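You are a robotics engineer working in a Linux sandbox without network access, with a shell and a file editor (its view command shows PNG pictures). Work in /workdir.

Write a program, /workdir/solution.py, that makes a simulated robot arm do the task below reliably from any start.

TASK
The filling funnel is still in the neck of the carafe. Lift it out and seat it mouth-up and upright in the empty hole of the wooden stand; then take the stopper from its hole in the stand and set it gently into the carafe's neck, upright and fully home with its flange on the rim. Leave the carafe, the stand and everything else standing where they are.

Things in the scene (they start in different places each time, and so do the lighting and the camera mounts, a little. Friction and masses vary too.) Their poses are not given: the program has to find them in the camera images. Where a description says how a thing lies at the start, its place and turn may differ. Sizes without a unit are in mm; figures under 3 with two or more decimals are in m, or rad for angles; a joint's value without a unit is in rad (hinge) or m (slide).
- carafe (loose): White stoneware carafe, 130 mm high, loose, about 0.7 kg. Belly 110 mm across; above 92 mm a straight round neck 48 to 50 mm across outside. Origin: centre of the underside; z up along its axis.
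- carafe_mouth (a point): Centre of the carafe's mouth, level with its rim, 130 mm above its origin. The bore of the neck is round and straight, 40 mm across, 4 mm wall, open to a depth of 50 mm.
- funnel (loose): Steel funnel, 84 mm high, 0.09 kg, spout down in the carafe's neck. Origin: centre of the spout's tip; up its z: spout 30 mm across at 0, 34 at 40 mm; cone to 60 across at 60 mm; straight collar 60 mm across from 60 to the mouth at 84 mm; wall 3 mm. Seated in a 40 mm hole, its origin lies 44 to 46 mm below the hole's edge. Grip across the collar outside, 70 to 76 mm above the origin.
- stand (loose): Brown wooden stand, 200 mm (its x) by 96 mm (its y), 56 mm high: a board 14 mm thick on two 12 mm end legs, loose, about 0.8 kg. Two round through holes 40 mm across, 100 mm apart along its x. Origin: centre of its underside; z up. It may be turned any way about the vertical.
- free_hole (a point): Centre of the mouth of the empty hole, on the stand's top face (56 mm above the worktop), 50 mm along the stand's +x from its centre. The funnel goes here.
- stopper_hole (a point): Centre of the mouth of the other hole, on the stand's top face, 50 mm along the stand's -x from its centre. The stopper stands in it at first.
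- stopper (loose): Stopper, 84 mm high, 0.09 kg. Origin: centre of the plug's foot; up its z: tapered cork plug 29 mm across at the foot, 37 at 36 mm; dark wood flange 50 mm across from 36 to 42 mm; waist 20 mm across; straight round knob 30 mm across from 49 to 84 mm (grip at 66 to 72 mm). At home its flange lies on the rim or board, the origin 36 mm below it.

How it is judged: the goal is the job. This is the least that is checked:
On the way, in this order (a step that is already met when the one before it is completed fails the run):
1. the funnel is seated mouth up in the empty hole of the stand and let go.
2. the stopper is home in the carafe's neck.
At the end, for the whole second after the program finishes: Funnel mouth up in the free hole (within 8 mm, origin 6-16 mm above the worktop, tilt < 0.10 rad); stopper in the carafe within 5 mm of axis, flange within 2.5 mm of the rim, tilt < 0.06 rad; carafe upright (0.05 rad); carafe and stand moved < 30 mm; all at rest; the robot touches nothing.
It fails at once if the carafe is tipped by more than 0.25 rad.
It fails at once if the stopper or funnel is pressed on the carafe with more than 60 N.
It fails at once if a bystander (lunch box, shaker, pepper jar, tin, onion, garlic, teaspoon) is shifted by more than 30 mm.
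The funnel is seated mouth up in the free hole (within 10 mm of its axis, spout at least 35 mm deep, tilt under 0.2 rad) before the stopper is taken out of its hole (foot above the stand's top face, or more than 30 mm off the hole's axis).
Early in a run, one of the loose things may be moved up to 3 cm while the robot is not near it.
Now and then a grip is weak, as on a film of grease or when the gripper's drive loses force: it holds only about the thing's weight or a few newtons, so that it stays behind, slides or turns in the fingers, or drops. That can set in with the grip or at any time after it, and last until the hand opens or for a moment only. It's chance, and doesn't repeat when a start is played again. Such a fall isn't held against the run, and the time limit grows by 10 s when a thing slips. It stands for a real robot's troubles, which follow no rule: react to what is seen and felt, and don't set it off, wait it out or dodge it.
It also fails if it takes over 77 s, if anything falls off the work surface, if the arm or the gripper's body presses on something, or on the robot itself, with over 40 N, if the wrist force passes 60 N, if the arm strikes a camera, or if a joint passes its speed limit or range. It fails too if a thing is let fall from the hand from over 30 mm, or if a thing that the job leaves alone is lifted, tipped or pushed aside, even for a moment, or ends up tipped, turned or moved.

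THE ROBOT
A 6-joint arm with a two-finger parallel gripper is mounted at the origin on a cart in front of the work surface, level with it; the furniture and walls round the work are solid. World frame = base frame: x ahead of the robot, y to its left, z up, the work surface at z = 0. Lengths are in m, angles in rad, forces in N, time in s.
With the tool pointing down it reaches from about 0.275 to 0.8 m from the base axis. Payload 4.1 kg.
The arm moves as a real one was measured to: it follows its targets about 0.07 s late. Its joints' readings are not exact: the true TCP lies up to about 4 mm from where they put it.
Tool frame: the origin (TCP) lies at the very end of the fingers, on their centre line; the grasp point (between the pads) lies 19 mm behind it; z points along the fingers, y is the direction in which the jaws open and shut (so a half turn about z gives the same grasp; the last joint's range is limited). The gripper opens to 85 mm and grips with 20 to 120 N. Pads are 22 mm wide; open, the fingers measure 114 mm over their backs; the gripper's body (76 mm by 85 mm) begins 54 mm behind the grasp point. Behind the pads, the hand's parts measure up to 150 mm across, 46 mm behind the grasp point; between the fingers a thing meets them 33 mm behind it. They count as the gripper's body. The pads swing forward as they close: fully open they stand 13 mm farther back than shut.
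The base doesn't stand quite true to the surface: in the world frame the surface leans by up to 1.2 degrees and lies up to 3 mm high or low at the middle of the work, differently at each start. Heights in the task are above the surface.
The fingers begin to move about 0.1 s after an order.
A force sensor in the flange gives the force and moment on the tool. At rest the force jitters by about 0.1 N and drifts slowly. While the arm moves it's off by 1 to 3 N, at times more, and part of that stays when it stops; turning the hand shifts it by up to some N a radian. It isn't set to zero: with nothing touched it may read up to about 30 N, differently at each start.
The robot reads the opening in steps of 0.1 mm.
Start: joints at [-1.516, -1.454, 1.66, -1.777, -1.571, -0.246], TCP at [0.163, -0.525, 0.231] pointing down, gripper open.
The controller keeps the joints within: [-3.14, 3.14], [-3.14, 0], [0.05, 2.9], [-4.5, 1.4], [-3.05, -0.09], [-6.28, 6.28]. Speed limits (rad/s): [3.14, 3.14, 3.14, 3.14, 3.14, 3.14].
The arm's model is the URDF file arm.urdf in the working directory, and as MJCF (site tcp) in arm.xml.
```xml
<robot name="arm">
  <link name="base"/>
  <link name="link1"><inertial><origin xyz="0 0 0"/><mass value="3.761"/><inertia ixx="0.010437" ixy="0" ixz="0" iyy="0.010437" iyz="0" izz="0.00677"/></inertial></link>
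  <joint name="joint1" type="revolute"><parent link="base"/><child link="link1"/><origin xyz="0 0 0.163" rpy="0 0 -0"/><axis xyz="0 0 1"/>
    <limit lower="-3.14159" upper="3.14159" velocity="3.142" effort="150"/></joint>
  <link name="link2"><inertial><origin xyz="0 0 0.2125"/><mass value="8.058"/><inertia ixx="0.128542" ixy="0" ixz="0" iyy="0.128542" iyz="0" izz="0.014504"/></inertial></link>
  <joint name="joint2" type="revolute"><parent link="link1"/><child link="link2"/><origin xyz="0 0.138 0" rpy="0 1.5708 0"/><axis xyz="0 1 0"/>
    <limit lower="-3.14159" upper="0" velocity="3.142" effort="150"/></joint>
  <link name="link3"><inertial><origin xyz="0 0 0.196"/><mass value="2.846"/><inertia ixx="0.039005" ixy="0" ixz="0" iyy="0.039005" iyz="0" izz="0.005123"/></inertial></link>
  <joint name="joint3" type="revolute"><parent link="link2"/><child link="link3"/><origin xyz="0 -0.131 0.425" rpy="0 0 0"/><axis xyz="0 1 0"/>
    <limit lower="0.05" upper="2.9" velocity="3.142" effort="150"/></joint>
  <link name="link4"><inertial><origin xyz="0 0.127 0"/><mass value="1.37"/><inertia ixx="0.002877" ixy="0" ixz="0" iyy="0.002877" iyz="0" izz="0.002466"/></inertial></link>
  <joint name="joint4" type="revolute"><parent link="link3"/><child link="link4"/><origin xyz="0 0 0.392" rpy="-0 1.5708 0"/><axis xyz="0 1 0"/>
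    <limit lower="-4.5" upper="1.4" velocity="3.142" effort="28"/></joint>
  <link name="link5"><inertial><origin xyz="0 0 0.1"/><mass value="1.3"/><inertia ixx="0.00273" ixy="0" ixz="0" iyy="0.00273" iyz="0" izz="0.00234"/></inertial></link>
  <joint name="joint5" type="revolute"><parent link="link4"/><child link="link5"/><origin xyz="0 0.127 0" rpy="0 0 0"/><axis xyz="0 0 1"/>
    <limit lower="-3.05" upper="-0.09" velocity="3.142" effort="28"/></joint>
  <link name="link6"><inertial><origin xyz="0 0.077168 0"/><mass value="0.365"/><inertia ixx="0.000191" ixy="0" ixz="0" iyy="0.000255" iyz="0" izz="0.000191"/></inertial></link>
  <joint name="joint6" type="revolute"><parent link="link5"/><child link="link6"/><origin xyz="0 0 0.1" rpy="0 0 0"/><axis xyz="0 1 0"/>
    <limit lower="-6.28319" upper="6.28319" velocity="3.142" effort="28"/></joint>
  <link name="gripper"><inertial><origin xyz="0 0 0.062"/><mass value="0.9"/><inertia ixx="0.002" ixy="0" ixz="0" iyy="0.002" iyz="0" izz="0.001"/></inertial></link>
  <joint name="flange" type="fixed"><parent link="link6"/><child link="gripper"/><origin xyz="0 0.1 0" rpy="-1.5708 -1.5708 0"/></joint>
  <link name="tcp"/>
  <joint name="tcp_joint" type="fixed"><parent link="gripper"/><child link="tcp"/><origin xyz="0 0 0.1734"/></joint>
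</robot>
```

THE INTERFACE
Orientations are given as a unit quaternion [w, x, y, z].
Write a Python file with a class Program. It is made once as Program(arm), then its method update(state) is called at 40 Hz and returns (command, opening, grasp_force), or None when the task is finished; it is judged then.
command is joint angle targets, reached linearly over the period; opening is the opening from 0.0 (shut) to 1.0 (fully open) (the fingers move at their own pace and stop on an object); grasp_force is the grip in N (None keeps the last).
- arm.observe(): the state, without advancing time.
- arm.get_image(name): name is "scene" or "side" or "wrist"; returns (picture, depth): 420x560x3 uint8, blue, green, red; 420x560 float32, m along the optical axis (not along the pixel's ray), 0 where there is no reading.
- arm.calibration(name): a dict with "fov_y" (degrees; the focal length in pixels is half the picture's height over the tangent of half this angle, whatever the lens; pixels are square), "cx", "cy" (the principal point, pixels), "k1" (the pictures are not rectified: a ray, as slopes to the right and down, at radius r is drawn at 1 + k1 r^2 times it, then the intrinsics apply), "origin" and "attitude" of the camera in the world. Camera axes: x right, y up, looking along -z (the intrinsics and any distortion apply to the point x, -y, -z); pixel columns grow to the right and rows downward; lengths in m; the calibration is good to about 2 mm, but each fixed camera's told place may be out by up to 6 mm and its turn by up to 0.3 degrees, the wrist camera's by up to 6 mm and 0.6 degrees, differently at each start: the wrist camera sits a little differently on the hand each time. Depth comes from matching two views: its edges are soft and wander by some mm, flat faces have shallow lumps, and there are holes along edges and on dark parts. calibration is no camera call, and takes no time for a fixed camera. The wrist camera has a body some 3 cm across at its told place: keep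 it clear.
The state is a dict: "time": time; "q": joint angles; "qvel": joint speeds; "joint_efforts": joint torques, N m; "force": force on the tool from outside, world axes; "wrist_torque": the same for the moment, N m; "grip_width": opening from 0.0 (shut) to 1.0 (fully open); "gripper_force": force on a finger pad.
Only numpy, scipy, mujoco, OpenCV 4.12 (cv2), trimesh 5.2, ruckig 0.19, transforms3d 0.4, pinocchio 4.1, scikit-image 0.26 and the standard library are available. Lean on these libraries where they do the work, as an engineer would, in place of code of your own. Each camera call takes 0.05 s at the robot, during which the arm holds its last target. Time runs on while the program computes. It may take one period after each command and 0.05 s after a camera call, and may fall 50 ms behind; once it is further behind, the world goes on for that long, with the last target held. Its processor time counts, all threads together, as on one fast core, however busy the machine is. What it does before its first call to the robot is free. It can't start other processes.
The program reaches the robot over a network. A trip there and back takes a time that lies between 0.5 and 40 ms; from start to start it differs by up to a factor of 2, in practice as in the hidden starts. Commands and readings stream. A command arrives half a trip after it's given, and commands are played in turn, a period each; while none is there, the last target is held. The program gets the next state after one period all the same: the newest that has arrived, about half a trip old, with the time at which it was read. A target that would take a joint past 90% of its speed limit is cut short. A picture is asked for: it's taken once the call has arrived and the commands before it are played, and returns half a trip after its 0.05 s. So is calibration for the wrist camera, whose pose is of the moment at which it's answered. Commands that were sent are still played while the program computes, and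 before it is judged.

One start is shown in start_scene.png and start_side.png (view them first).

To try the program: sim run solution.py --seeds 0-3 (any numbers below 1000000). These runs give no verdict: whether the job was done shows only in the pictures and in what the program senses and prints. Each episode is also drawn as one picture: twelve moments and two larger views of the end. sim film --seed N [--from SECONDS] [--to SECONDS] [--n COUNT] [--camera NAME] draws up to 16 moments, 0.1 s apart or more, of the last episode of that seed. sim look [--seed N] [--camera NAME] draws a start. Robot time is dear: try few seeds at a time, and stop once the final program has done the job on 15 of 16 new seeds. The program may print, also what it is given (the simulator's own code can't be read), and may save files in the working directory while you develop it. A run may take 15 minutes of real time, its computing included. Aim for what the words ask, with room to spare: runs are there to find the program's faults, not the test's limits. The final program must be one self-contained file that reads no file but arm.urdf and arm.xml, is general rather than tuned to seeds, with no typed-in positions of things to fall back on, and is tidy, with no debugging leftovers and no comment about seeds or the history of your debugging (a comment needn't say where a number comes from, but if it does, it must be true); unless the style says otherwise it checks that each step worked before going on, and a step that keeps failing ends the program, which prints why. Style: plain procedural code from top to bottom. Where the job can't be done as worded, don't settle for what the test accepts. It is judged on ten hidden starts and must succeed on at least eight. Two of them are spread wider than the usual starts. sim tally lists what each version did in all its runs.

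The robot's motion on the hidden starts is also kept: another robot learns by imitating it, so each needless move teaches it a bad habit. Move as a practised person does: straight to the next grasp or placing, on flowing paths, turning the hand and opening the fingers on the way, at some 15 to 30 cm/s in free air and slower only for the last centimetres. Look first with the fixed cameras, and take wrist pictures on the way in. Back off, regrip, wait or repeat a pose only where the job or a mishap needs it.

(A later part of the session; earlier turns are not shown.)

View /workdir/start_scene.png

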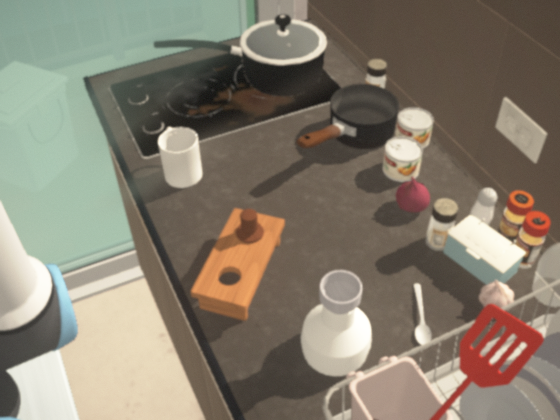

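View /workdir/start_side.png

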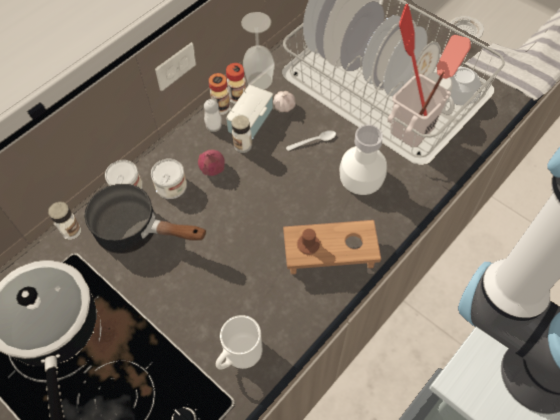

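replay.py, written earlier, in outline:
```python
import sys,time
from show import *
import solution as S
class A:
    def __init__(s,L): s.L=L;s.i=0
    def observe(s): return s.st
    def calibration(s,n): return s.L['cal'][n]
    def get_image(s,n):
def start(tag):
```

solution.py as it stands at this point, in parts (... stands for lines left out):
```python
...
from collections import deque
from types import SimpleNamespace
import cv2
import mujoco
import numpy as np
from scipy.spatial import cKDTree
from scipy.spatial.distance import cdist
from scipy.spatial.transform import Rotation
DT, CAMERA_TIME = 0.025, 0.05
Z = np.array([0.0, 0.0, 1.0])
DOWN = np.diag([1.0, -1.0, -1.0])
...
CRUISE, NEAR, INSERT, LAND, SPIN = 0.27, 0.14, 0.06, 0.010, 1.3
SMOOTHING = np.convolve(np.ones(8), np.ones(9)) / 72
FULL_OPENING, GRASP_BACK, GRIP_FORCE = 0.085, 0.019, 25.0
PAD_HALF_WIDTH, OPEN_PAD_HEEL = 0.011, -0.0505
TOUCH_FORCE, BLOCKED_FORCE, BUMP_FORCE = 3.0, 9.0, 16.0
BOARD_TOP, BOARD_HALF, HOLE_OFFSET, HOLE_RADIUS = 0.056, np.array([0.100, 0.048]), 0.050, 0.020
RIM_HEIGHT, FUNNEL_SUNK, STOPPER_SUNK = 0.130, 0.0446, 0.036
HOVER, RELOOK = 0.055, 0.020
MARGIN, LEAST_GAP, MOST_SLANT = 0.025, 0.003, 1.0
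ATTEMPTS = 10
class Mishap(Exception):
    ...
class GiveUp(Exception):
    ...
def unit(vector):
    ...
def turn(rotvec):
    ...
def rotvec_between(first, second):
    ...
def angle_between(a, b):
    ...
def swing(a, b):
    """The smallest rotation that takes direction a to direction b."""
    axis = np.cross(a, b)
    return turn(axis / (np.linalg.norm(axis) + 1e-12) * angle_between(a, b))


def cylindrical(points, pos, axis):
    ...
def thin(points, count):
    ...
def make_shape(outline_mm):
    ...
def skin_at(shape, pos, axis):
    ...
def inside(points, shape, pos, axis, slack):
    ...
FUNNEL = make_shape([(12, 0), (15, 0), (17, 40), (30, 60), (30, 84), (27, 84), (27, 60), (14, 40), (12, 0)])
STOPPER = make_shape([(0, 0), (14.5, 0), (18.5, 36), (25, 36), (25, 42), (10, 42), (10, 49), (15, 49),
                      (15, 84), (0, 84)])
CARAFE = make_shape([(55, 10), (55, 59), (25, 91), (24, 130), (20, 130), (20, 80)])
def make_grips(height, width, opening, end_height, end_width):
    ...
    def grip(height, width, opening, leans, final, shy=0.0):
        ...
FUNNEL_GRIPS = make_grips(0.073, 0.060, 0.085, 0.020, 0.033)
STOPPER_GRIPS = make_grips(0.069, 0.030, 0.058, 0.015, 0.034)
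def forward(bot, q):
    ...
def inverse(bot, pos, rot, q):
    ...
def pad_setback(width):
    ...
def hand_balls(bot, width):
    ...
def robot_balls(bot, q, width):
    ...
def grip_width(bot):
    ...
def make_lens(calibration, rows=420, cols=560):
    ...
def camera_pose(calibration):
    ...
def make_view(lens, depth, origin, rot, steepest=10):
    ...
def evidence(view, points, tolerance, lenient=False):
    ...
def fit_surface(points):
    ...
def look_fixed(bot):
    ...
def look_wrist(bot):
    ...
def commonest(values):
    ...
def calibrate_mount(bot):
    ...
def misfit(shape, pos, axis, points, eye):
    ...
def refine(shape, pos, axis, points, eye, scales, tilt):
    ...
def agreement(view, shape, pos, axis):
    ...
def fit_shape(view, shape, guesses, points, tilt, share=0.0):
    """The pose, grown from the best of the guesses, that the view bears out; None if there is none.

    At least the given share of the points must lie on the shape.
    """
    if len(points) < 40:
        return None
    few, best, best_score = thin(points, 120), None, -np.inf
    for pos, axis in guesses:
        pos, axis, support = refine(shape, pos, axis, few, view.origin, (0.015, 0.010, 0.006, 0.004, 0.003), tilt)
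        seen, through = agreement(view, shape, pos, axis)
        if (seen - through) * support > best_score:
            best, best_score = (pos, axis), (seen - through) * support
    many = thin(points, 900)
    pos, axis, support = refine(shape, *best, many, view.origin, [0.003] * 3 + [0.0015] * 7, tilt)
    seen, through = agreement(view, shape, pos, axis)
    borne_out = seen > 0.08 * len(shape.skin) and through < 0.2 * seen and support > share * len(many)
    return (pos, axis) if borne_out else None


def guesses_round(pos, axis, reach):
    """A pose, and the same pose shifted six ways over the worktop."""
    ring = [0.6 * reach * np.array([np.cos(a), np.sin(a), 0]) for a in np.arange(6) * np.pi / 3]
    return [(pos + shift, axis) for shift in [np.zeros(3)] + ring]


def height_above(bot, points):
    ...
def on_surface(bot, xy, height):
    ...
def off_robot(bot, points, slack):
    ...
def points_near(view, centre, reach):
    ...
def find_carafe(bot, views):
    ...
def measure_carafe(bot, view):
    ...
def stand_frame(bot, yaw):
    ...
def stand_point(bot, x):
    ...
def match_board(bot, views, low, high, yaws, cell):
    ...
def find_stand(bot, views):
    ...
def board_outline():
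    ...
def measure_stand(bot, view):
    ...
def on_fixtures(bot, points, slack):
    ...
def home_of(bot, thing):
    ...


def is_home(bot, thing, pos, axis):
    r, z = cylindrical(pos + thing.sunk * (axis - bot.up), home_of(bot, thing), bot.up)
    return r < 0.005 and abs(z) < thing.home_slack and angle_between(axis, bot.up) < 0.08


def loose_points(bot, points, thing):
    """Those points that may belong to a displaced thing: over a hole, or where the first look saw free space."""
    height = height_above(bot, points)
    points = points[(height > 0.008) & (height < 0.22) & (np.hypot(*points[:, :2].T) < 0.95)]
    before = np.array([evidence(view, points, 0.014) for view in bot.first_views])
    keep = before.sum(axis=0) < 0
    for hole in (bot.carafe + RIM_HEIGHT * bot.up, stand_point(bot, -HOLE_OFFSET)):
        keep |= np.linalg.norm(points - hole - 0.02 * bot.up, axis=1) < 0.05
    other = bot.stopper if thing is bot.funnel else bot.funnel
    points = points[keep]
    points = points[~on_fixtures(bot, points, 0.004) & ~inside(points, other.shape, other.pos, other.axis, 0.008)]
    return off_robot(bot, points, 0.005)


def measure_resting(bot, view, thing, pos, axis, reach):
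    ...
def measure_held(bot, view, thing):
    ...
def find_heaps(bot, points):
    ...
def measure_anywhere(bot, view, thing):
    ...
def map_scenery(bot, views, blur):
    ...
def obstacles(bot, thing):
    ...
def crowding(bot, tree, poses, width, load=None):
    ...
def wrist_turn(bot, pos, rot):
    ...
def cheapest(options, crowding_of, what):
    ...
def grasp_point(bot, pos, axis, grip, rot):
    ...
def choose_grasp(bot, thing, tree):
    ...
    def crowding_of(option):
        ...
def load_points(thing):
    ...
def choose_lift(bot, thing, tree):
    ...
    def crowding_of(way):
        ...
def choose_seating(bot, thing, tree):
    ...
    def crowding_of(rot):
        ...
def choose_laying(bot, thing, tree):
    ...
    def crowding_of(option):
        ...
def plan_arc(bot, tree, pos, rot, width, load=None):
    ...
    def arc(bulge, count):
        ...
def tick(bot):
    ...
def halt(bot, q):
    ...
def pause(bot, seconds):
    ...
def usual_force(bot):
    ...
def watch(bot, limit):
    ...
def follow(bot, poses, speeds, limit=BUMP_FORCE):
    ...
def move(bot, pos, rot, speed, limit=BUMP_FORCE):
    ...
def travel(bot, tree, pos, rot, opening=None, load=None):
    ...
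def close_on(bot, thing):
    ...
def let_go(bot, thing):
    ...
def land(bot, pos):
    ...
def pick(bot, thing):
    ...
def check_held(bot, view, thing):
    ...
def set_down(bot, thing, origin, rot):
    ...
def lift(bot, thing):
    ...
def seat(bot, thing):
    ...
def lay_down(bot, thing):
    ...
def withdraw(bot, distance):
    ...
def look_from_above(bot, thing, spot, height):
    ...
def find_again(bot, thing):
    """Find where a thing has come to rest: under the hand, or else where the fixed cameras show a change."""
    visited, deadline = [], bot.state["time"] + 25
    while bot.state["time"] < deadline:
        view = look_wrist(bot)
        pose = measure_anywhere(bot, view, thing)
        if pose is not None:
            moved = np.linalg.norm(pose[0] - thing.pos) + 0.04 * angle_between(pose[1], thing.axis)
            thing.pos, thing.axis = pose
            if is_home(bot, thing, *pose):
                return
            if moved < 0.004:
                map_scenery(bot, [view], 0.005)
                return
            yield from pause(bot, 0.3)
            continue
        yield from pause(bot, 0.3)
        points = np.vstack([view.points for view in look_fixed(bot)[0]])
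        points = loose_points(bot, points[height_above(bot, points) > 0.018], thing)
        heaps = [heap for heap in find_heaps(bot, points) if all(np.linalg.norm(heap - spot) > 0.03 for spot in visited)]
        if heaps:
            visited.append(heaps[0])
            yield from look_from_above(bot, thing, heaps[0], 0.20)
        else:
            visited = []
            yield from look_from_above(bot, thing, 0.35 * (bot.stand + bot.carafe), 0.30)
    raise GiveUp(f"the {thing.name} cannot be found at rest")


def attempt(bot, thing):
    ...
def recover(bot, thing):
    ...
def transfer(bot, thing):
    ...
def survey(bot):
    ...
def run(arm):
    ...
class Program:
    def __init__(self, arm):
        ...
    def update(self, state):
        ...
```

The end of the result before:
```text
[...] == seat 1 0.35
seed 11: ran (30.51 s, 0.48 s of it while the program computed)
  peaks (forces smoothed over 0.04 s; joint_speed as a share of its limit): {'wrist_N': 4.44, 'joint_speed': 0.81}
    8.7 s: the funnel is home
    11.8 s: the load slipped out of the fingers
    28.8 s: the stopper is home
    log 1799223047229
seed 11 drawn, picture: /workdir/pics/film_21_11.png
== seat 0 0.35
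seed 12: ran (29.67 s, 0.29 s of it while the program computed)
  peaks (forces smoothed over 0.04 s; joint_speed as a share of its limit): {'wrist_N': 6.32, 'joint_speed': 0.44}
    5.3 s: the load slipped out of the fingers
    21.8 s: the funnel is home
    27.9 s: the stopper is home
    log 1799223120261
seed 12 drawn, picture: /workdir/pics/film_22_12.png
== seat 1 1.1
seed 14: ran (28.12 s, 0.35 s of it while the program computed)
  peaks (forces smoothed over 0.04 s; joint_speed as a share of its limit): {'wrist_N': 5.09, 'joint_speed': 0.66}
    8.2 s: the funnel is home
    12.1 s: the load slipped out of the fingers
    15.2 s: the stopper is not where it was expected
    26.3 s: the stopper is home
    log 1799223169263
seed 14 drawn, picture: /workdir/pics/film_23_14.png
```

```bash
cd /workdir; for t in 047229 169263; do echo == $t; python show.py $t | awk '$1>11.5'; cp pics/w.png pics/w_$t.png; cp pics/plot.png pics/plot_$t.png; done
```

View /workdir/pics/w_047229.png

View /workdir/pics/w_169263.png

View /workdir/pics/plot_047229.png

```text
== 047229
 11.81 p8 recover  
 11.91 p8 let_go  
 12.28 p8 withdraw  
 12.58 p8 find_again  
 12.58 p9 measure_resting  
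 12.58 p9 measure_resting  
 12.58 p9 find_heaps ([ 713.6 -220.9   38.9] [626.3 162.   56.3] [ 579.9 -269.9  139.3] [ 507.3 -304.4  131.5]) cpu 4
 12.58 p9 measure_anywhere None cpu 100
 13.05 p11 find_heaps ([584.2 -45.3  75.9] [ 634.9 -113.5   61.3] [ 710.3 -190.3   36.1] [571.7 170.8 111.7]) cpu 4
 13.05 p11 plan_arc 292.4 cpu 4
 14.07 p12 measure_resting None cpu 4
 14.07 p12 measure_resting  
 14.07 p12 find_heaps ([ 696.8 -183.5   28.2] [ 476.9 -286.6   19.4]) cpu 4
 14.07 p12 measure_anywhere None cpu 44
 14.47 p14 find_heaps ([594.3 -46.   75. ] [ 641.2 -104.3   60.8] [ 704.8 -195.2   32.5] [ 87.  187.9 198.1]) 
 14.47 p14 plan_arc 204.8 
 15.33 p15 measure_resting None cpu 3
 15.33 p15 measure_resting  
 15.33 p15 find_heaps ([ 722.1 -200.8   37.5] [ 569.4 -259.9  135. ] [ 720.4 -280.8   20.9] [ 479.3 -277.8   17.8]) 
 15.33 p15 measure_anywhere ([ 757.9 -232.    36.3] [-747.3  618.6 -242.6]) cpu 31
 15.68 p16 measure_resting ([ 756.1 -230.9   35.8] [-748.7  617.8 -240.4]) cpu 8
 15.68 p16 measure_anywhere ([ 756.1 -230.9   35.8] [-748.7  617.8 -240.4]) cpu 8
 15.68 p16 pick  
 15.68 p16 choose_grasp (69.0 False [ 77.  -63.5   6.8   5.3  -4.3 -99.8] [-984.8    0.   173.6]) cpu 44
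 15.68 p16 plan_arc 198.4 cpu 4
 16.71 p17 measure_resting ([ 755.2 -230.5   35.3] [-746.8  622.2 -234.7]) cpu 8
 17.58 p17 close_on  
 17.88 p17 lift  
 17.88 p17 choose_lift [ -8.6   5.6 999.9] cpu 3
 18.33 p18 measure_held (40.0 ([75.1  0.5 15. ] [-975.3   -2.4 -221. ])) cpu 20
 18.33 p18 lay_down  
 18.33 p18 choose_laying ([ 499.3 -192.2   35.6] [-486.8  843.2 -228. ] [ 45.1 -77.8  43.8  22.1 -37.8 -89.9]) cpu 16
 18.33 p18 plan_arc 110.0 cpu 12
 20.43 p18 land  
 21.52 p18 let_go  
 21.70 p18 withdraw  
 22.10 p18 find_again  
 22.10 p19 measure_resting ([ 498.9 -191.3   32.4] [-489.7  838.8 -238. ]) cpu 12
 22.10 p19 measure_anywhere ([ 498.9 -191.3   32.4] [-489.7  838.8 -238. ]) cpu 12
 22.10 p19 pick  
 22.10 p19 choose_grasp (69.0 True [ 29.8 -51.   80.7  40.7 -69.7 -59.1] [-766.     0.  -642.8]) cpu 24
 22.10 p19 plan_arc 68.6 cpu 4
 22.82 p20 measure_resting ([ 498.6 -192.2   31.8] [-480.9  844.3 -236.5]) cpu 12
 23.70 p20 close_on  
 24.02 p20 lift  
 24.02 p20 choose_lift [ -8.6   5.6 999.9] cpu 4
 24.48 p21 measure_held (0.4 ([53.1  0.2 37.3] [-766.    -0.  -642.8])) cpu 4
 24.48 p21 seat  
 24.48 p21 choose_seating [ 56.2 -32.7 -75.9 -65.7  38.1 -65.1] 
 24.48 p21 plan_arc 248.2 cpu 4
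 26.52 p22 measure_held (0.2 ([53.4  0.2 37.4] [-766.    -0.  -642.8])) cpu 8
 26.52 p22 measure_carafe True cpu 8
 27.55 p22 land  
 28.18 p22 let_go  
 28.35 p22 withdraw  
 28.75 p22 find_again  
 28.75 p23 measure_resting ([579.9 175.8  92.4] [ -8.6   5.6 999.9]) cpu 12
 28.75 p23 measure_anywhere ([579.9 175.8  92.4] [ -8.6   5.6 999.9]) cpu 12
== 169263
 12.07 p8 recover  
 12.18 p8 let_go  
 12.55 p8 withdraw  
 12.85 p8 find_again  
 12.85 p9 measure_resting  
 12.85 p9 measure_resting None cpu 4
 12.85 p9 find_heaps ([531.3   4.8  63.9] [ 544.5 -253.3  118.5] [ 587.8 -264.2   22.8] [627.4 206.5  38. ]) 
 12.85 p9 measure_anywhere ([522.4  26.5   8.8] [ 104.2 -510.6  853.5]) cpu 32
 13.20 p10 measure_resting ([525.2  25.3   7.6] [ 105.3 -501.4  858.8]) cpu 8
 13.20 p10 measure_anywhere ([525.2  25.3   7.6] [ 105.3 -501.4  858.8]) cpu 8
 13.20 p10 pick  
 13.20 p10 choose_grasp (72.0 True [ -5.   86.7 -49.6 -12.4 -49.8 -85.8] [-866.    0. -500.]) cpu 88
 13.20 p10 plan_arc 285.4 cpu 4
 15.22 p11 measure_resting None cpu 12
 15.22 p11 recover  
 15.37 p11 let_go  
 15.37 p11 withdraw  
 15.67 p11 find_again  
 15.67 p12 measure_resting None cpu 12
 15.67 p12 measure_resting  
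 15.67 p12 find_heaps ([586.7   1.1  37. ] [ 764.1 -208.4   29.1]) 
 15.67 p12 measure_anywhere None cpu 64
 16.10 p14 find_heaps ([600.9 -21.9  28.8] [529.  -67.7 114.4] [450.7 213.1  74.3]) 
 16.10 p14 plan_arc 200.0 cpu 4
 17.90 p15 measure_resting None cpu 8
 17.90 p15 measure_resting None cpu 4
 17.90 p15 find_heaps ([587.3  -7.2  39.7] [630.8 206.5  22.8] [ 615.7 -263.4   21. ]) 
 17.90 p15 measure_anywhere ([550.9  17.5  35. ] [ 796.  -567.1 -211.5]) cpu 40
 18.25 p16 measure_resting ([551.6  16.8  35.1] [ 795.9 -566.  -214.9]) cpu 8
 18.25 p16 measure_anywhere ([551.6  16.8  35.1] [ 795.9 -566.  -214.9]) cpu 8
 18.25 p16 pick  
 18.25 p16 choose_grasp (69.0 True [-60.2  42.8  67.4 -55.   39.1 -73.8] [-866.    0. -500.]) cpu 24
 18.25 p16 plan_arc 198.8 cpu 8
 20.64 p17 measure_resting ([550.4  15.6  35.2] [ 793.9 -570.4 -210.6]) cpu 12
 21.52 p17 close_on  
 21.84 p17 lift  
 21.84 p17 choose_lift [494.  504.1 708.4] cpu 14
 22.29 p18 measure_held (0.6 ([59.2 -0.  26.6] [-866.   -0. -500.])) cpu 12
 22.29 p18 seat  
 22.29 p18 choose_seating [-33.9  35.5 -87.1  60.7 -62.4 -49.1] cpu 8
 22.29 p18 plan_arc 252.8 cpu 4
 24.09 p19 measure_held (0.3 ([59.4  0.1 26.5] [-866.   -0. -500.])) cpu 8
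 24.09 p19 measure_carafe True cpu 8
 25.12 p19 land  
 25.74 p19 let_go  
 25.92 p19 withdraw  
 26.32 p19 find_again  
 26.32 p20 measure_resting ([525.2 -72.3  95.3] [ -9.8   4.4 999.9]) cpu 16
 26.32 p20 measure_anywhere ([525.2 -72.3  95.3] [ -9.8   4.4 999.9]) cpu 16
```

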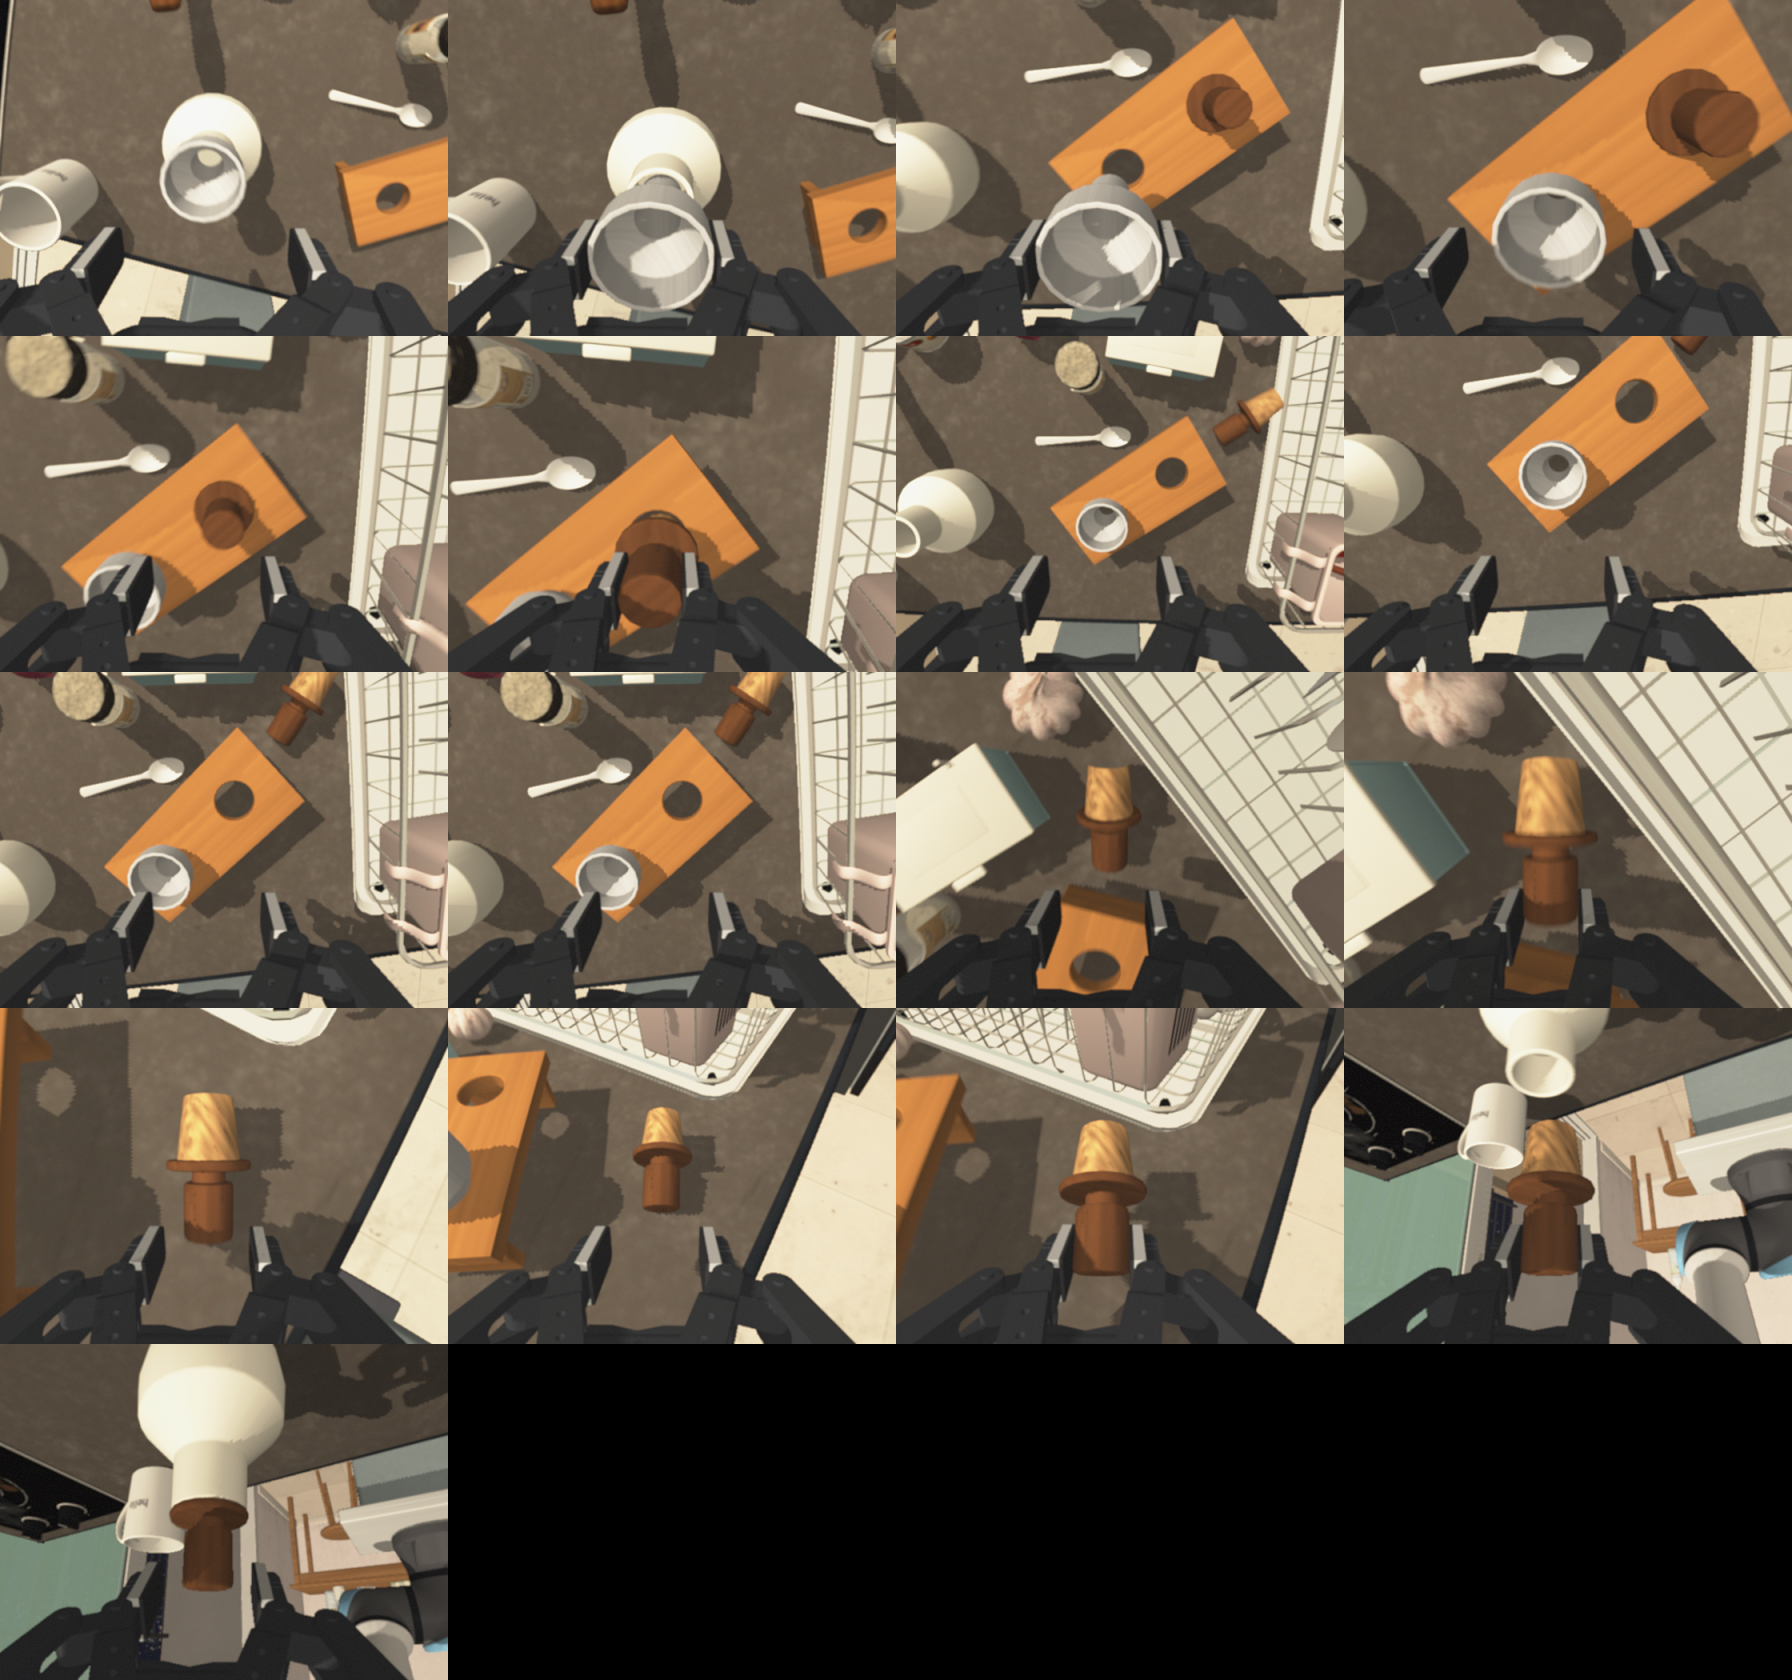

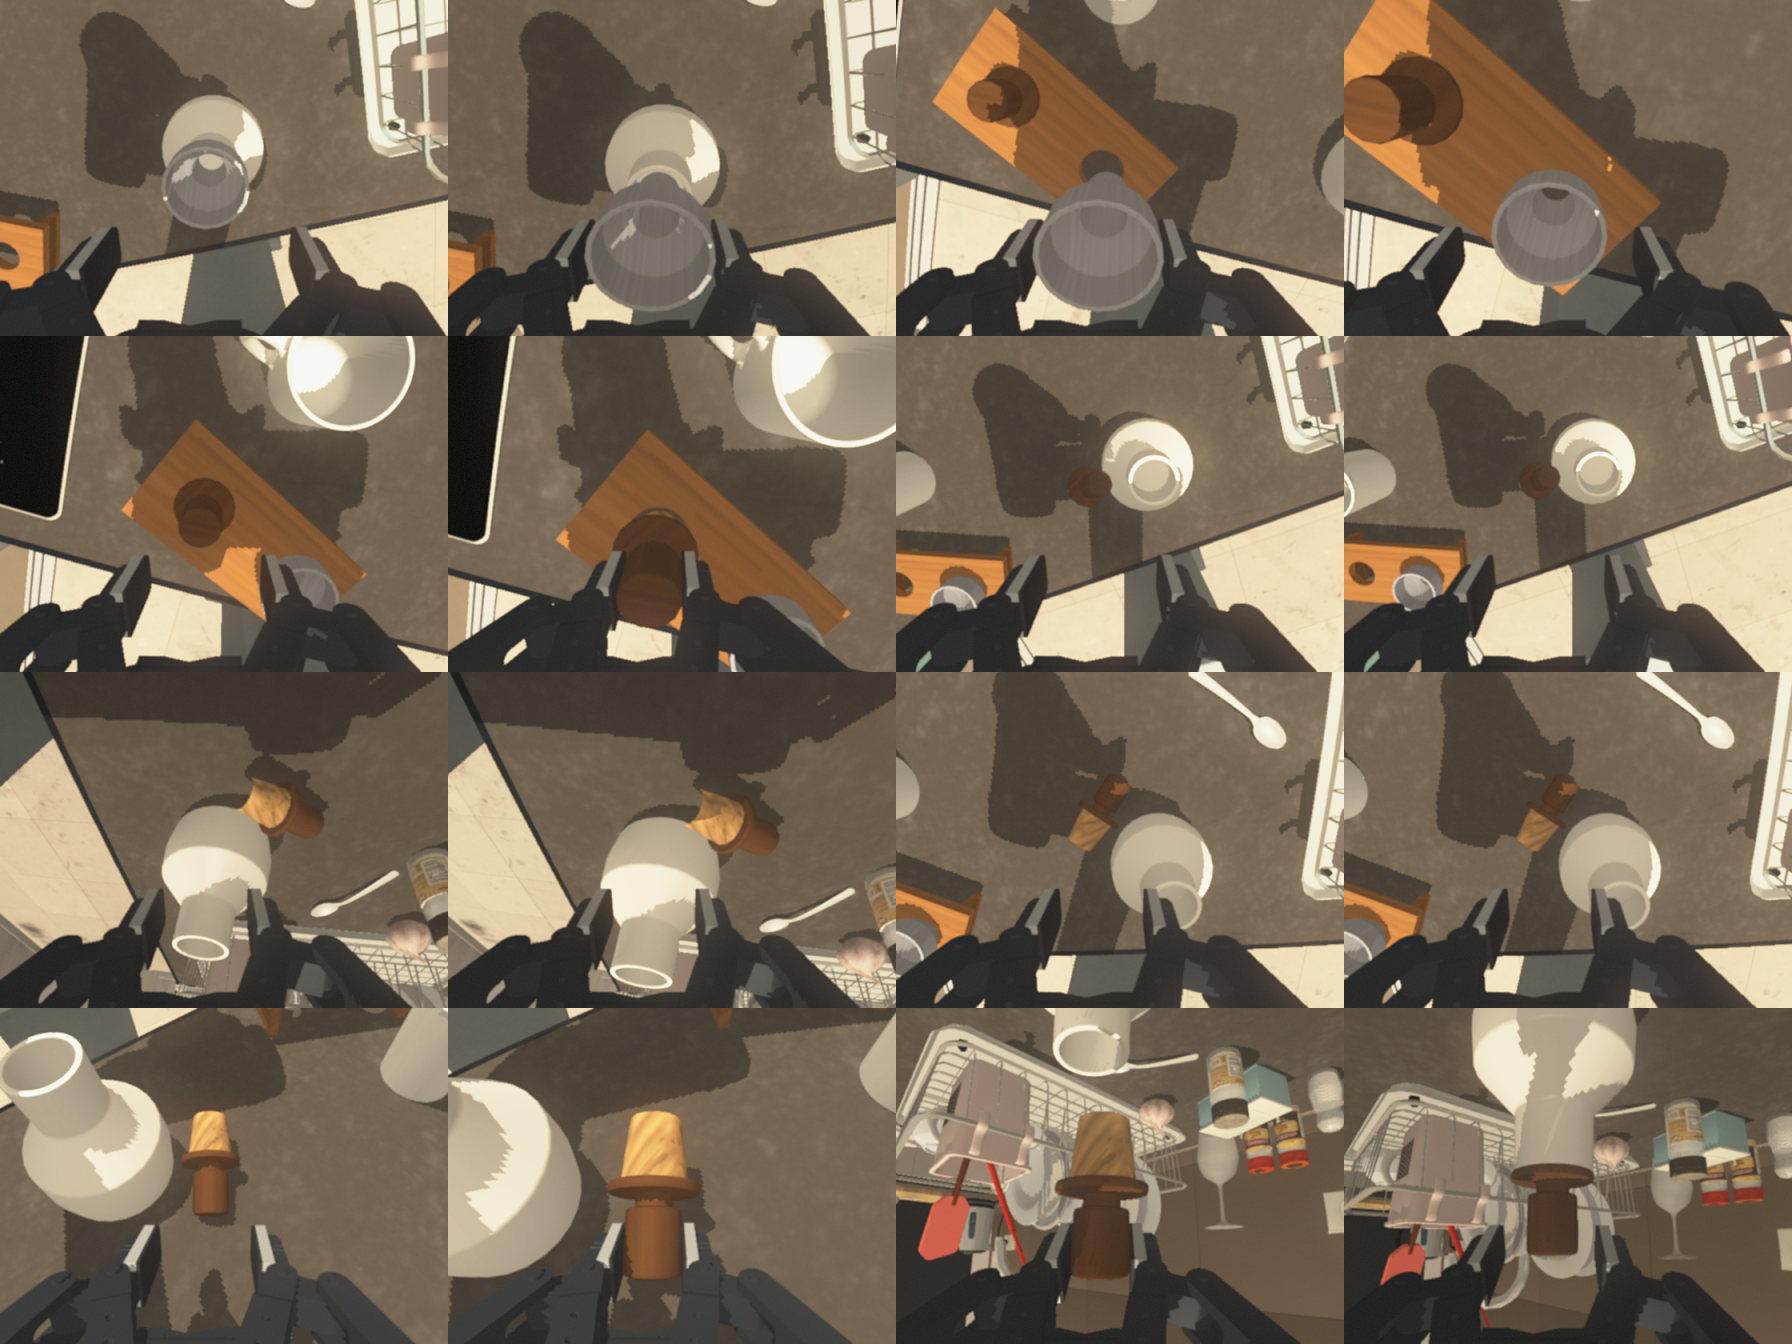

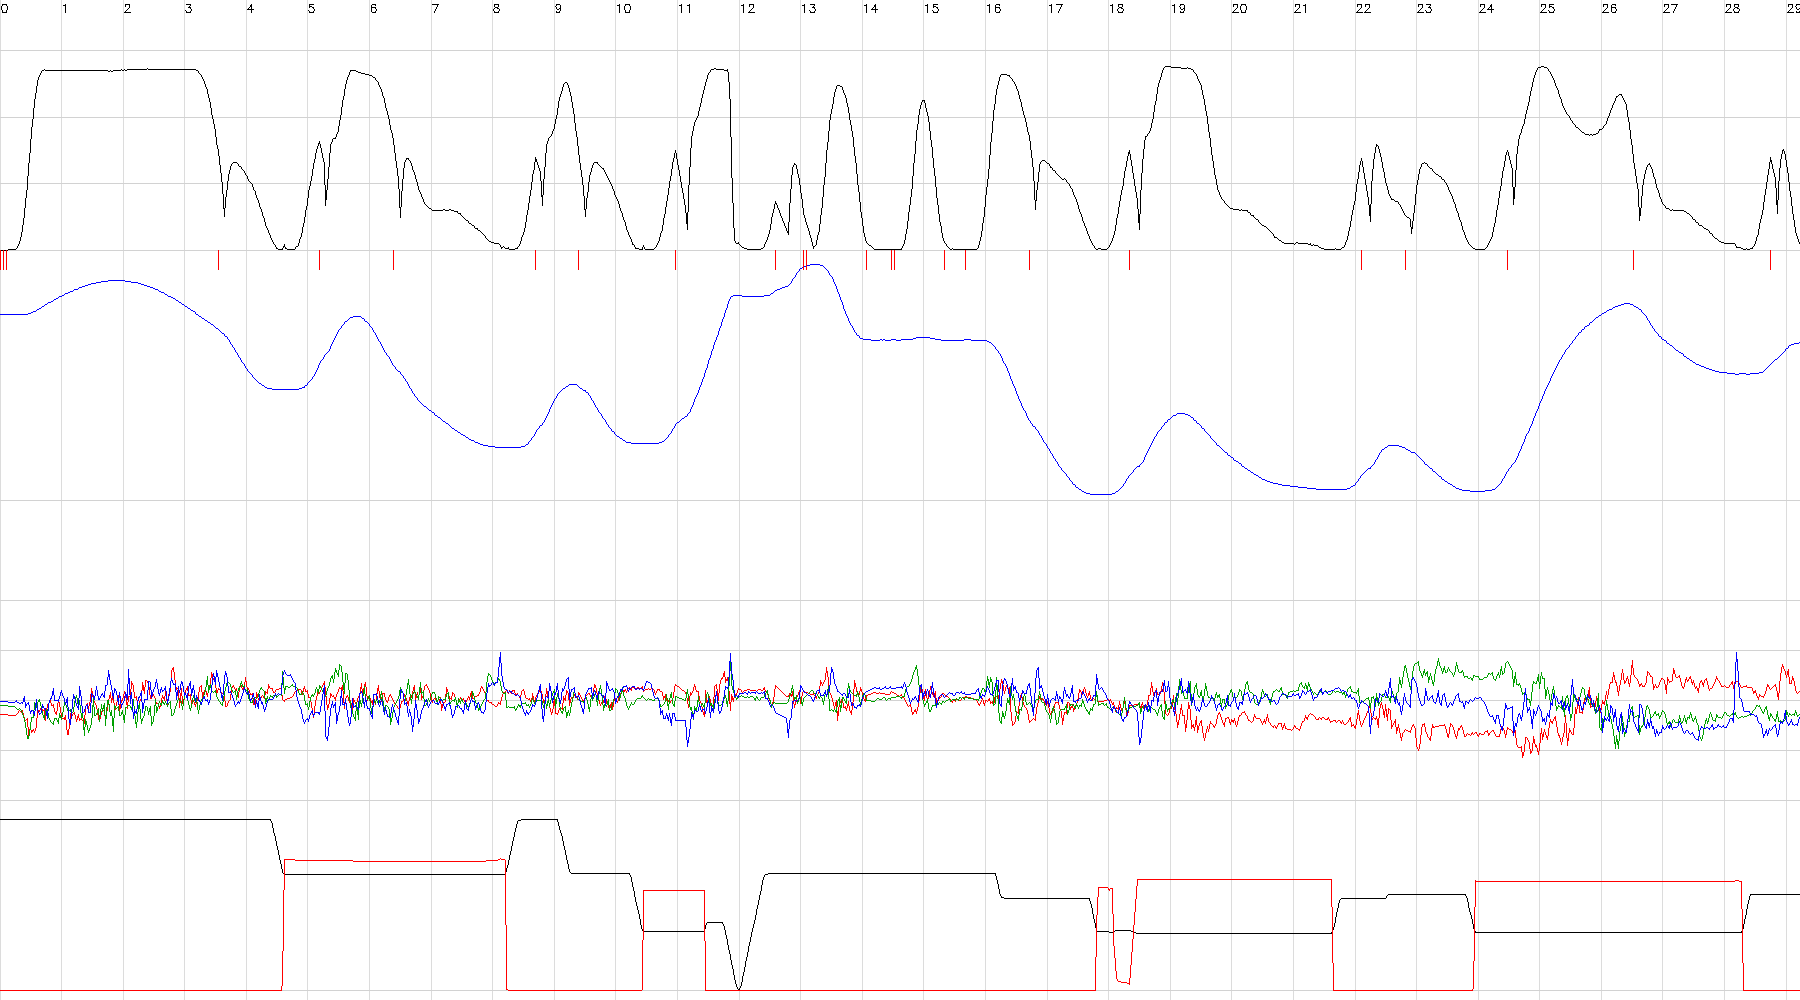

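```bash
cd /workdir; cat > t6.py <<'E'
from replay import *
def prep(tag):
    bot,L=start(tag)
    bot.carafe=measure_resting(bot,at(bot,3),bot.funnel,bot.funnel.pos,bot.up,.04)[0]-.0854*bot.up
    measure_stand(bot,at(bot,5));bot.funnel.pos=home_of(bot,bot.funnel);return bot,L
bot,L=prep('047229');th=bot.stopper;print(bot.stand,bot.carafe)
print([ (round(c[0],2),c[1],fmt(c[2]),round(c[3]*1000)) for c in L['calls'] if c[1] in('plan_arc','find_stand','choose_seating')][:7])
th.grip=th.grips[0];v=at(bot,8);th.in_hand=np.array([0,0,.05]),-Z;tree=obstacles(bot,th)
rot=bot.goal[1];bot.goal=th.pos+.066*bot.up-rot@th.in_hand[0],rot
rot=choose_seating(bot,th,tree);pos=home_of(bot,th)+(.036+HOVER)*bot.up-rot@th.in_hand[0]
oc=S.crowding
def c(bot,tree,poses,w,load=None):
    r=oc(bot,tree,poses,w,load);print(fmt(poses[len(poses)//2][0]),r,[round(oc(bot,tree,[p],w,load),1) for p in poses],[round(oc(bot,tree,[p],w),1) for p in poses]);return r
S.crowding=c;plan_arc(bot,tree,pos,rot,.03,load_points(th));S.crowding=oc
k=np.linalg.norm(bot.scenery[:,:2]-bot.stand[:2],axis=1)<.1;print((bot.scenery[k]*1000).round())
of=S.fit_shape
def f(view,shape,g,pts,tilt,share=0):
    r=of(view,shape,g,pts,tilt,share);r0=of(view,shape,g,pts,tilt,0);print('  fit',len(pts),r is not None,fmt(r0),r0 and agreement(view,shape,*r0),r0 and refine(shape,*r0,pts,view.origin,[.0015],True)[2]/len(pts));return r
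S.fit_shape=f
print(fmt(measure_anywhere(bot,at(bot,9),th)))
S.fit_shape=of;bot,L=prep('169263');S.fit_shape=f
print(fmt(measure_anywhere(bot,at(bot,12),bot.stopper)))
E
python t6.py
```

```text
[ 0.6 -0.1  0.1] [ 0.6  0.2 -0. ]
[(0.0, 'find_stand', '([610.  -80.   57.6] 2094.4)', 56), (0.0, 'plan_arc', '274.5', 8), (5.19, 'choose_seating', '[  99.9   -4.8    0.9    0.9   -0.6 -100. ]', 4), (5.19, 'plan_arc', '232.1', 8), (8.7, 'plan_arc', '146.1', 0), (10.97, 'choose_seating', '[  88.9   45.8    0.5    0.9   -0.6 -100. ]', 4), (10.97, 'plan_arc', '331.8', 60)]
[610.4  27.4 218.8] 545.7404845603834 [np.float64(165.4), np.float64(121.0), np.float64(162.7), np.float64(46.4), np.float64(1.1), np.float64(0.0), np.float64(0.0), np.float64(0.0), np.float64(0.0), np.float64(1.0), np.float64(48.0)] [np.float64(0.0), np.float64(0.0), np.float64(0.0), np.float64(0.0), np.float64(0.0), np.float64(0.0), np.float64(0.0), np.float64(0.0), np.float64(0.0), np.float64(0.0), np.float64(0.0)]
[570.5  25.6 218.8] 721.8778881722719 [np.float64(165.4), np.float64(186.2), np.float64(177.1), np.float64(89.9), np.float64(44.3), np.float64(0.0), np.float64(0.0), np.float64(0.0), np.float64(0.0), np.float64(0.8), np.float64(58.1)] [np.float64(0.0), np.float64(0.0), np.float64(0.0), np.float64(0.0), np.float64(0.0), np.float64(0.0), np.float64(0.0), np.float64(0.0), np.float64(0.0), np.float64(0.0), np.float64(0.0)]
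[610.4  27.4 238.8] 227.55646972060865 [np.float64(72.5), np.float64(58.6), np.float64(36.1), np.float64(22.9), np.float64(0.5), np.float64(0.0), np.float64(0.0), np.float64(0.0), np.float64(0.0), np.float64(0.7), np.float64(36.3)] [np.float64(0.0), np.float64(0.0), np.float64(0.0), np.float64(0.0), np.float64(0.0), np.float64(0.0), np.float64(0.0), np.float64(0.0), np.float64(0.0), np.float64(0.0), np.float64(0.0)]
[570.5  25.6 238.8] 430.04794190293603 [np.float64(72.5), np.float64(143.5), np.float64(90.1), np.float64(44.8), np.float64(22.0), np.float64(0.0), np.float64(0.0), np.float64(0.0), np.float64(0.0), np.float64(0.5), np.float64(56.6)] [np.float64(0.0), np.float64(0.0), np.float64(0.0), np.float64(0.0), np.float64(0.0), np.float64(0.0), np.float64(0.0), np.float64(0.0), np.float64(0.0), np.float64(0.0), np.float64(0.0)]
[610.4  27.4 258.8] 195.67244640762814 [np.float64(110.9), np.float64(45.9), np.float64(12.6), np.float64(0.9), np.float64(0.0), np.float64(0.0), np.float64(0.0), np.float64(0.0), np.float64(0.0), np.float64(0.4), np.float64(25.0)] [np.float64(0.0), np.float64(0.0), np.float64(0.0), np.float64(0.0), np.float64(0.0), np.float64(0.0), np.float64(0.0), np.float64(0.0), np.float64(0.0), np.float64(0.0), np.float64(0.0)]
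[570.5  25.6 258.8] 334.65141200535663 [np.float64(110.9), np.float64(110.9), np.float64(55.7), np.float64(11.5), np.float64(0.1), np.float64(0.0), np.float64(0.0), np.float64(0.0), np.float64(0.0), np.float64(0.4), np.float64(45.2)] [np.float64(0.0), np.float64(0.0), np.float64(0.0), np.float64(0.0), np.float64(0.0), np.float64(0.0), np.float64(0.0), np.float64(0.0), np.float64(0.0), np.float64(0.0), np.float64(0.0)]
[520.5  23.3 218.8] 633.2417034115006 [np.float64(165.4), np.float64(187.8), np.float64(176.8), np.float64(36.6), np.float64(0.0), np.float64(0.0), np.float64(0.0), np.float64(0.0), np.float64(0.0), np.float64(0.0), np.float64(66.6)] [np.float64(0.0), np.float64(0.0), np.float64(0.0), np.float64(0.0), np.float64(0.0), np.float64(0.0), np.float64(0.0), np.float64(0.0), np.float64(0.0), np.float64(0.0), np.float64(0.0)]
[610.4  27.4 288.8] 114.00784806344726 [np.float64(98.8), np.float64(1.0), np.float64(0.5), np.float64(0.0), np.float64(0.0), np.float64(0.0), np.float64(0.0), np.float64(0.0), np.float64(0.0), np.float64(0.2), np.float64(13.6)] [np.float64(0.0), np.float64(0.0), np.float64(0.0), np.float64(0.0), np.float64(0.0), np.float64(0.0), np.float64(0.0), np.float64(0.0), np.float64(0.0), np.float64(0.0), np.float64(0.0)]
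[520.5  23.3 238.8] 396.9534277837151 [np.float64(72.7), np.float64(165.8), np.float64(80.0), np.float64(12.9), np.float64(0.0), np.float64(0.0), np.float64(0.0), np.float64(0.0), np.float64(0.0), np.float64(0.0), np.float64(65.5)] [np.float64(0.0), np.float64(0.0), np.float64(0.0), np.float64(0.0), np.float64(0.0), np.float64(0.0), np.float64(0.0), np.float64(0.0), np.float64(0.0), np.float64(0.0), np.float64(0.0)]
[570.5  25.6 288.8] 158.92139788426528 [np.float64(98.9), np.float64(24.5), np.float64(11.6), np.float64(0.0), np.float64(0.0), np.float64(0.0), np.float64(0.0), np.float64(0.0), np.float64(0.0), np.float64(0.1), np.float64(23.8)] [np.float64(0.0), np.float64(0.0), np.float64(0.0), np.float64(0.0), np.float64(0.0), np.float64(0.0), np.float64(0.0), np.float64(0.0), np.float64(0.0), np.float64(0.0), np.float64(0.0)]
[520.5  23.3 258.8] 314.960506365946 [np.float64(111.3), np.float64(122.7), np.float64(35.6), np.float64(0.8), np.float64(0.0), np.float64(0.0), np.float64(0.0), np.float64(0.0), np.float64(0.0), np.float64(0.0), np.float64(44.5)] [np.float64(0.0), np.float64(0.0), np.float64(0.0), np.float64(0.0), np.float64(0.0), np.float64(0.0), np.float64(0.0), np.float64(0.0), np.float64(0.0), np.float64(0.0), np.float64(0.0)]
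[520.5  23.3 288.8] 190.77658294698935 [np.float64(89.4), np.float64(46.2), np.float64(11.6), np.float64(0.0), np.float64(0.0), np.float64(0.0), np.float64(0.0), np.float64(0.0), np.float64(0.0), np.float64(0.0), np.float64(43.5)] [np.float64(0.0), np.float64(0.0), np.float64(0.0), np.float64(0.0), np.float64(0.0), np.float64(0.0), np.float64(0.0), np.float64(0.0), np.float64(0.0), np.float64(0.0), np.float64(0.0)]
[610.4  27.4 328.8] 67.86453092387595 [np.float64(65.9), np.float64(0.1), np.float64(0.0), np.float64(0.0), np.float64(0.0), np.float64(0.0), np.float64(0.0), np.float64(0.0), np.float64(0.0), np.float64(0.0), np.float64(1.8)] [np.float64(0.0), np.float64(0.0), np.float64(0.0), np.float64(0.0), np.float64(0.0), np.float64(0.0), np.float64(0.0), np.float64(0.0), np.float64(0.0), np.float64(0.0), np.float64(0.0)]
[570.5  25.6 328.8] 89.91655103179059 [np.float64(66.0), np.float64(11.8), np.float64(0.0), np.float64(0.0), np.float64(0.0), np.float64(0.0), np.float64(0.0), np.float64(0.0), np.float64(0.0), np.float64(0.0), np.float64(12.1)] [np.float64(0.0), np.float64(0.0), np.float64(0.0), np.float64(0.0), np.float64(0.0), np.float64(0.0), np.float64(0.0), np.float64(0.0), np.float64(0.0), np.float64(0.0), np.float64(0.0)]
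[520.5  23.3 328.8] 90.92277305722409 [np.float64(66.4), np.float64(12.6), np.float64(0.0), np.float64(0.0), np.float64(0.0), np.float64(0.0), np.float64(0.0), np.float64(0.0), np.float64(0.0), np.float64(0.0), np.float64(11.9)] [np.float64(0.0), np.float64(0.0), np.float64(0.0), np.float64(0.0), np.float64(0.0), np.float64(0.0), np.float64(0.0), np.float64(0.0), np.float64(0.0), np.float64(0.0), np.float64(0.0)]
[]
  fit 0 False None None None
  fit 0 False None None None
  fit 581 True ([ 738.9 -253.3   36.7] [-623.8  743.  -242.4]) (np.int64(71), np.int64(2)) 0.566241766112581
([ 738.9 -253.3   36.7] [-623.8  743.  -242.4])
  fit 0 False None None None
  fit 0 False None None None
  fit 1175 False None None None
  fit 61 False None None None
None
```

```bash
cd /workdir; python - <<'E'
s=open('solution.py').read()
def rep(a,b):
    global s
    assert s.count(a)>=1,a
    s=s.replace(a,b)
def block(a,b,new):
    global s
    i=s.index(a);j=s.index(b,i);s=s[:i]+new+s[j:]
rep('''    axis = np.cross(a, b)
    return turn(axis / (np.linalg.norm(axis) + 1e-12) * angle_between(a, b))
''','''    axis = np.cross(a, b)
    if np.linalg.norm(axis) < 1e-6:
        axis = np.cross(a, np.eye(3)[np.argmin(abs(a))])
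    return turn(unit(axis) * angle_between(a, b))
''')
block("    few, best, best_score = thin","def guesses_round",'''    few, many, rough = thin(points, 120), thin(points, 900), []
    for pos, axis in guesses:
        pos, axis, support = refine(shape, pos, axis, few, view.origin, (0.015, 0.010, 0.006, 0.004, 0.003), tilt)
        seen, through = agreement(view, shape, pos, axis)
        rough.append(((through - seen) * support, pos, axis))
    for _, pos, axis in sorted(rough, key=lambda fit: fit[0])[:3]:
        pos, axis, support = refine(shape, pos, axis, many, view.origin, [0.003] * 4 + [0.0015] * 7, tilt)
        seen, through = agreement(view, shape, pos, axis)
        if seen > 0.08 * len(shape.skin) and through < 0.2 * seen and support > share * len(many):
            return pos, axis
    return None


''')
rep("def loose_points(bot, points, thing):","def loose_points(bot, points, thing, blur=0.004):")
rep("(height > 0.008) & (height < 0.22) & (np.hypot(*points[:, :2].T) < 0.95)]","(height > 0.004 + blur) & (height < 0.22) & (np.hypot(*points[:, :2].T) < 0.95)]")
rep('''    points = points[~on_fixtures(bot, points, 0.004) & ~inside(points, other.shape, other.pos, other.axis, 0.008)]
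    return off_robot(bot, points, 0.005)''','''    points = points[~on_fixtures(bot, points, blur) & ~inside(points, other.shape, other.pos, other.axis, 1.5 * blur)]
    return off_robot(bot, points, 2 * blur)''')
rep("loose_points(bot, points[height_above(bot, points) > 0.018], thing)","loose_points(bot, points, thing, blur=0.015)")
open('solution.py','w').write(s)
E
python t6.py | sed 's/np.float64//g'; cat > t7.py <<'E'
from replay import *
bot,L=start('169263')
bot.carafe=measure_resting(bot,at(bot,3),bot.funnel,bot.funnel.pos,bot.up,.04)[0]-.0854*bot.up
measure_stand(bot,at(bot,5));bot.funnel.pos=home_of(bot,bot.funnel)
v=at(bot,12);P=loose_points(bot,v.points,bot.stopper);P=P[np.linalg.norm(P-[.587,0,.037],axis=1)<.06]
r=refine(STOPPER,np.array([.551,.0175,.035]),unit(np.array([.796,-.567,-.21])),P,v.origin,[.005,.003,.003,.0015,.0015,.0015],True);print(fmt(r[:2]),r[2]/len(P),agreement(v,STOPPER,*r[:2]),fmt(P.mean(0)))
E
python t7.py
```

```text
[ 0.6 -0.1  0.1] [ 0.6  0.2 -0. ]
[(0.0, 'find_stand', '([610.  -80.   57.6] 2094.4)', 56), (0.0, 'plan_arc', '274.5', 8), (5.19, 'choose_seating', '[  99.9   -4.8    0.9    0.9   -0.6 -100. ]', 4), (5.19, 'plan_arc', '232.1', 8), (8.7, 'plan_arc', '146.1', 0), (10.97, 'choose_seating', '[  88.9   45.8    0.5    0.9   -0.6 -100. ]', 4), (10.97, 'plan_arc', '331.8', 60)]
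[610.4  27.4 218.8] 0.0 [(0.0), (0.0), (0.0), (0.0), (0.0), (0.0), (0.0), (0.0), (0.0), (0.0), (0.0)] [(0.0), (0.0), (0.0), (0.0), (0.0), (0.0), (0.0), (0.0), (0.0), (0.0), (0.0)]
[]
  fit 0 False None None None
  fit 0 False None None None
  fit 581 True ([ 738.6 -252.9   36.7] [-624.4  742.2 -243.3]) (np.int64(76), np.int64(0)) 0.5741251553222598
([ 738.6 -252.9   36.7] [-624.4  742.2 -243.3])
  fit 0 False None None None
  fit 0 False None None None
  fit 1175 False None None None
  fit 61 False None None None
None
([551.   16.2  34.6] [ 788.5 -574.6 -219.2]) 0.7877523385761114 (np.int64(70), np.int64(19)) [585.2   2.9  38.1]
```

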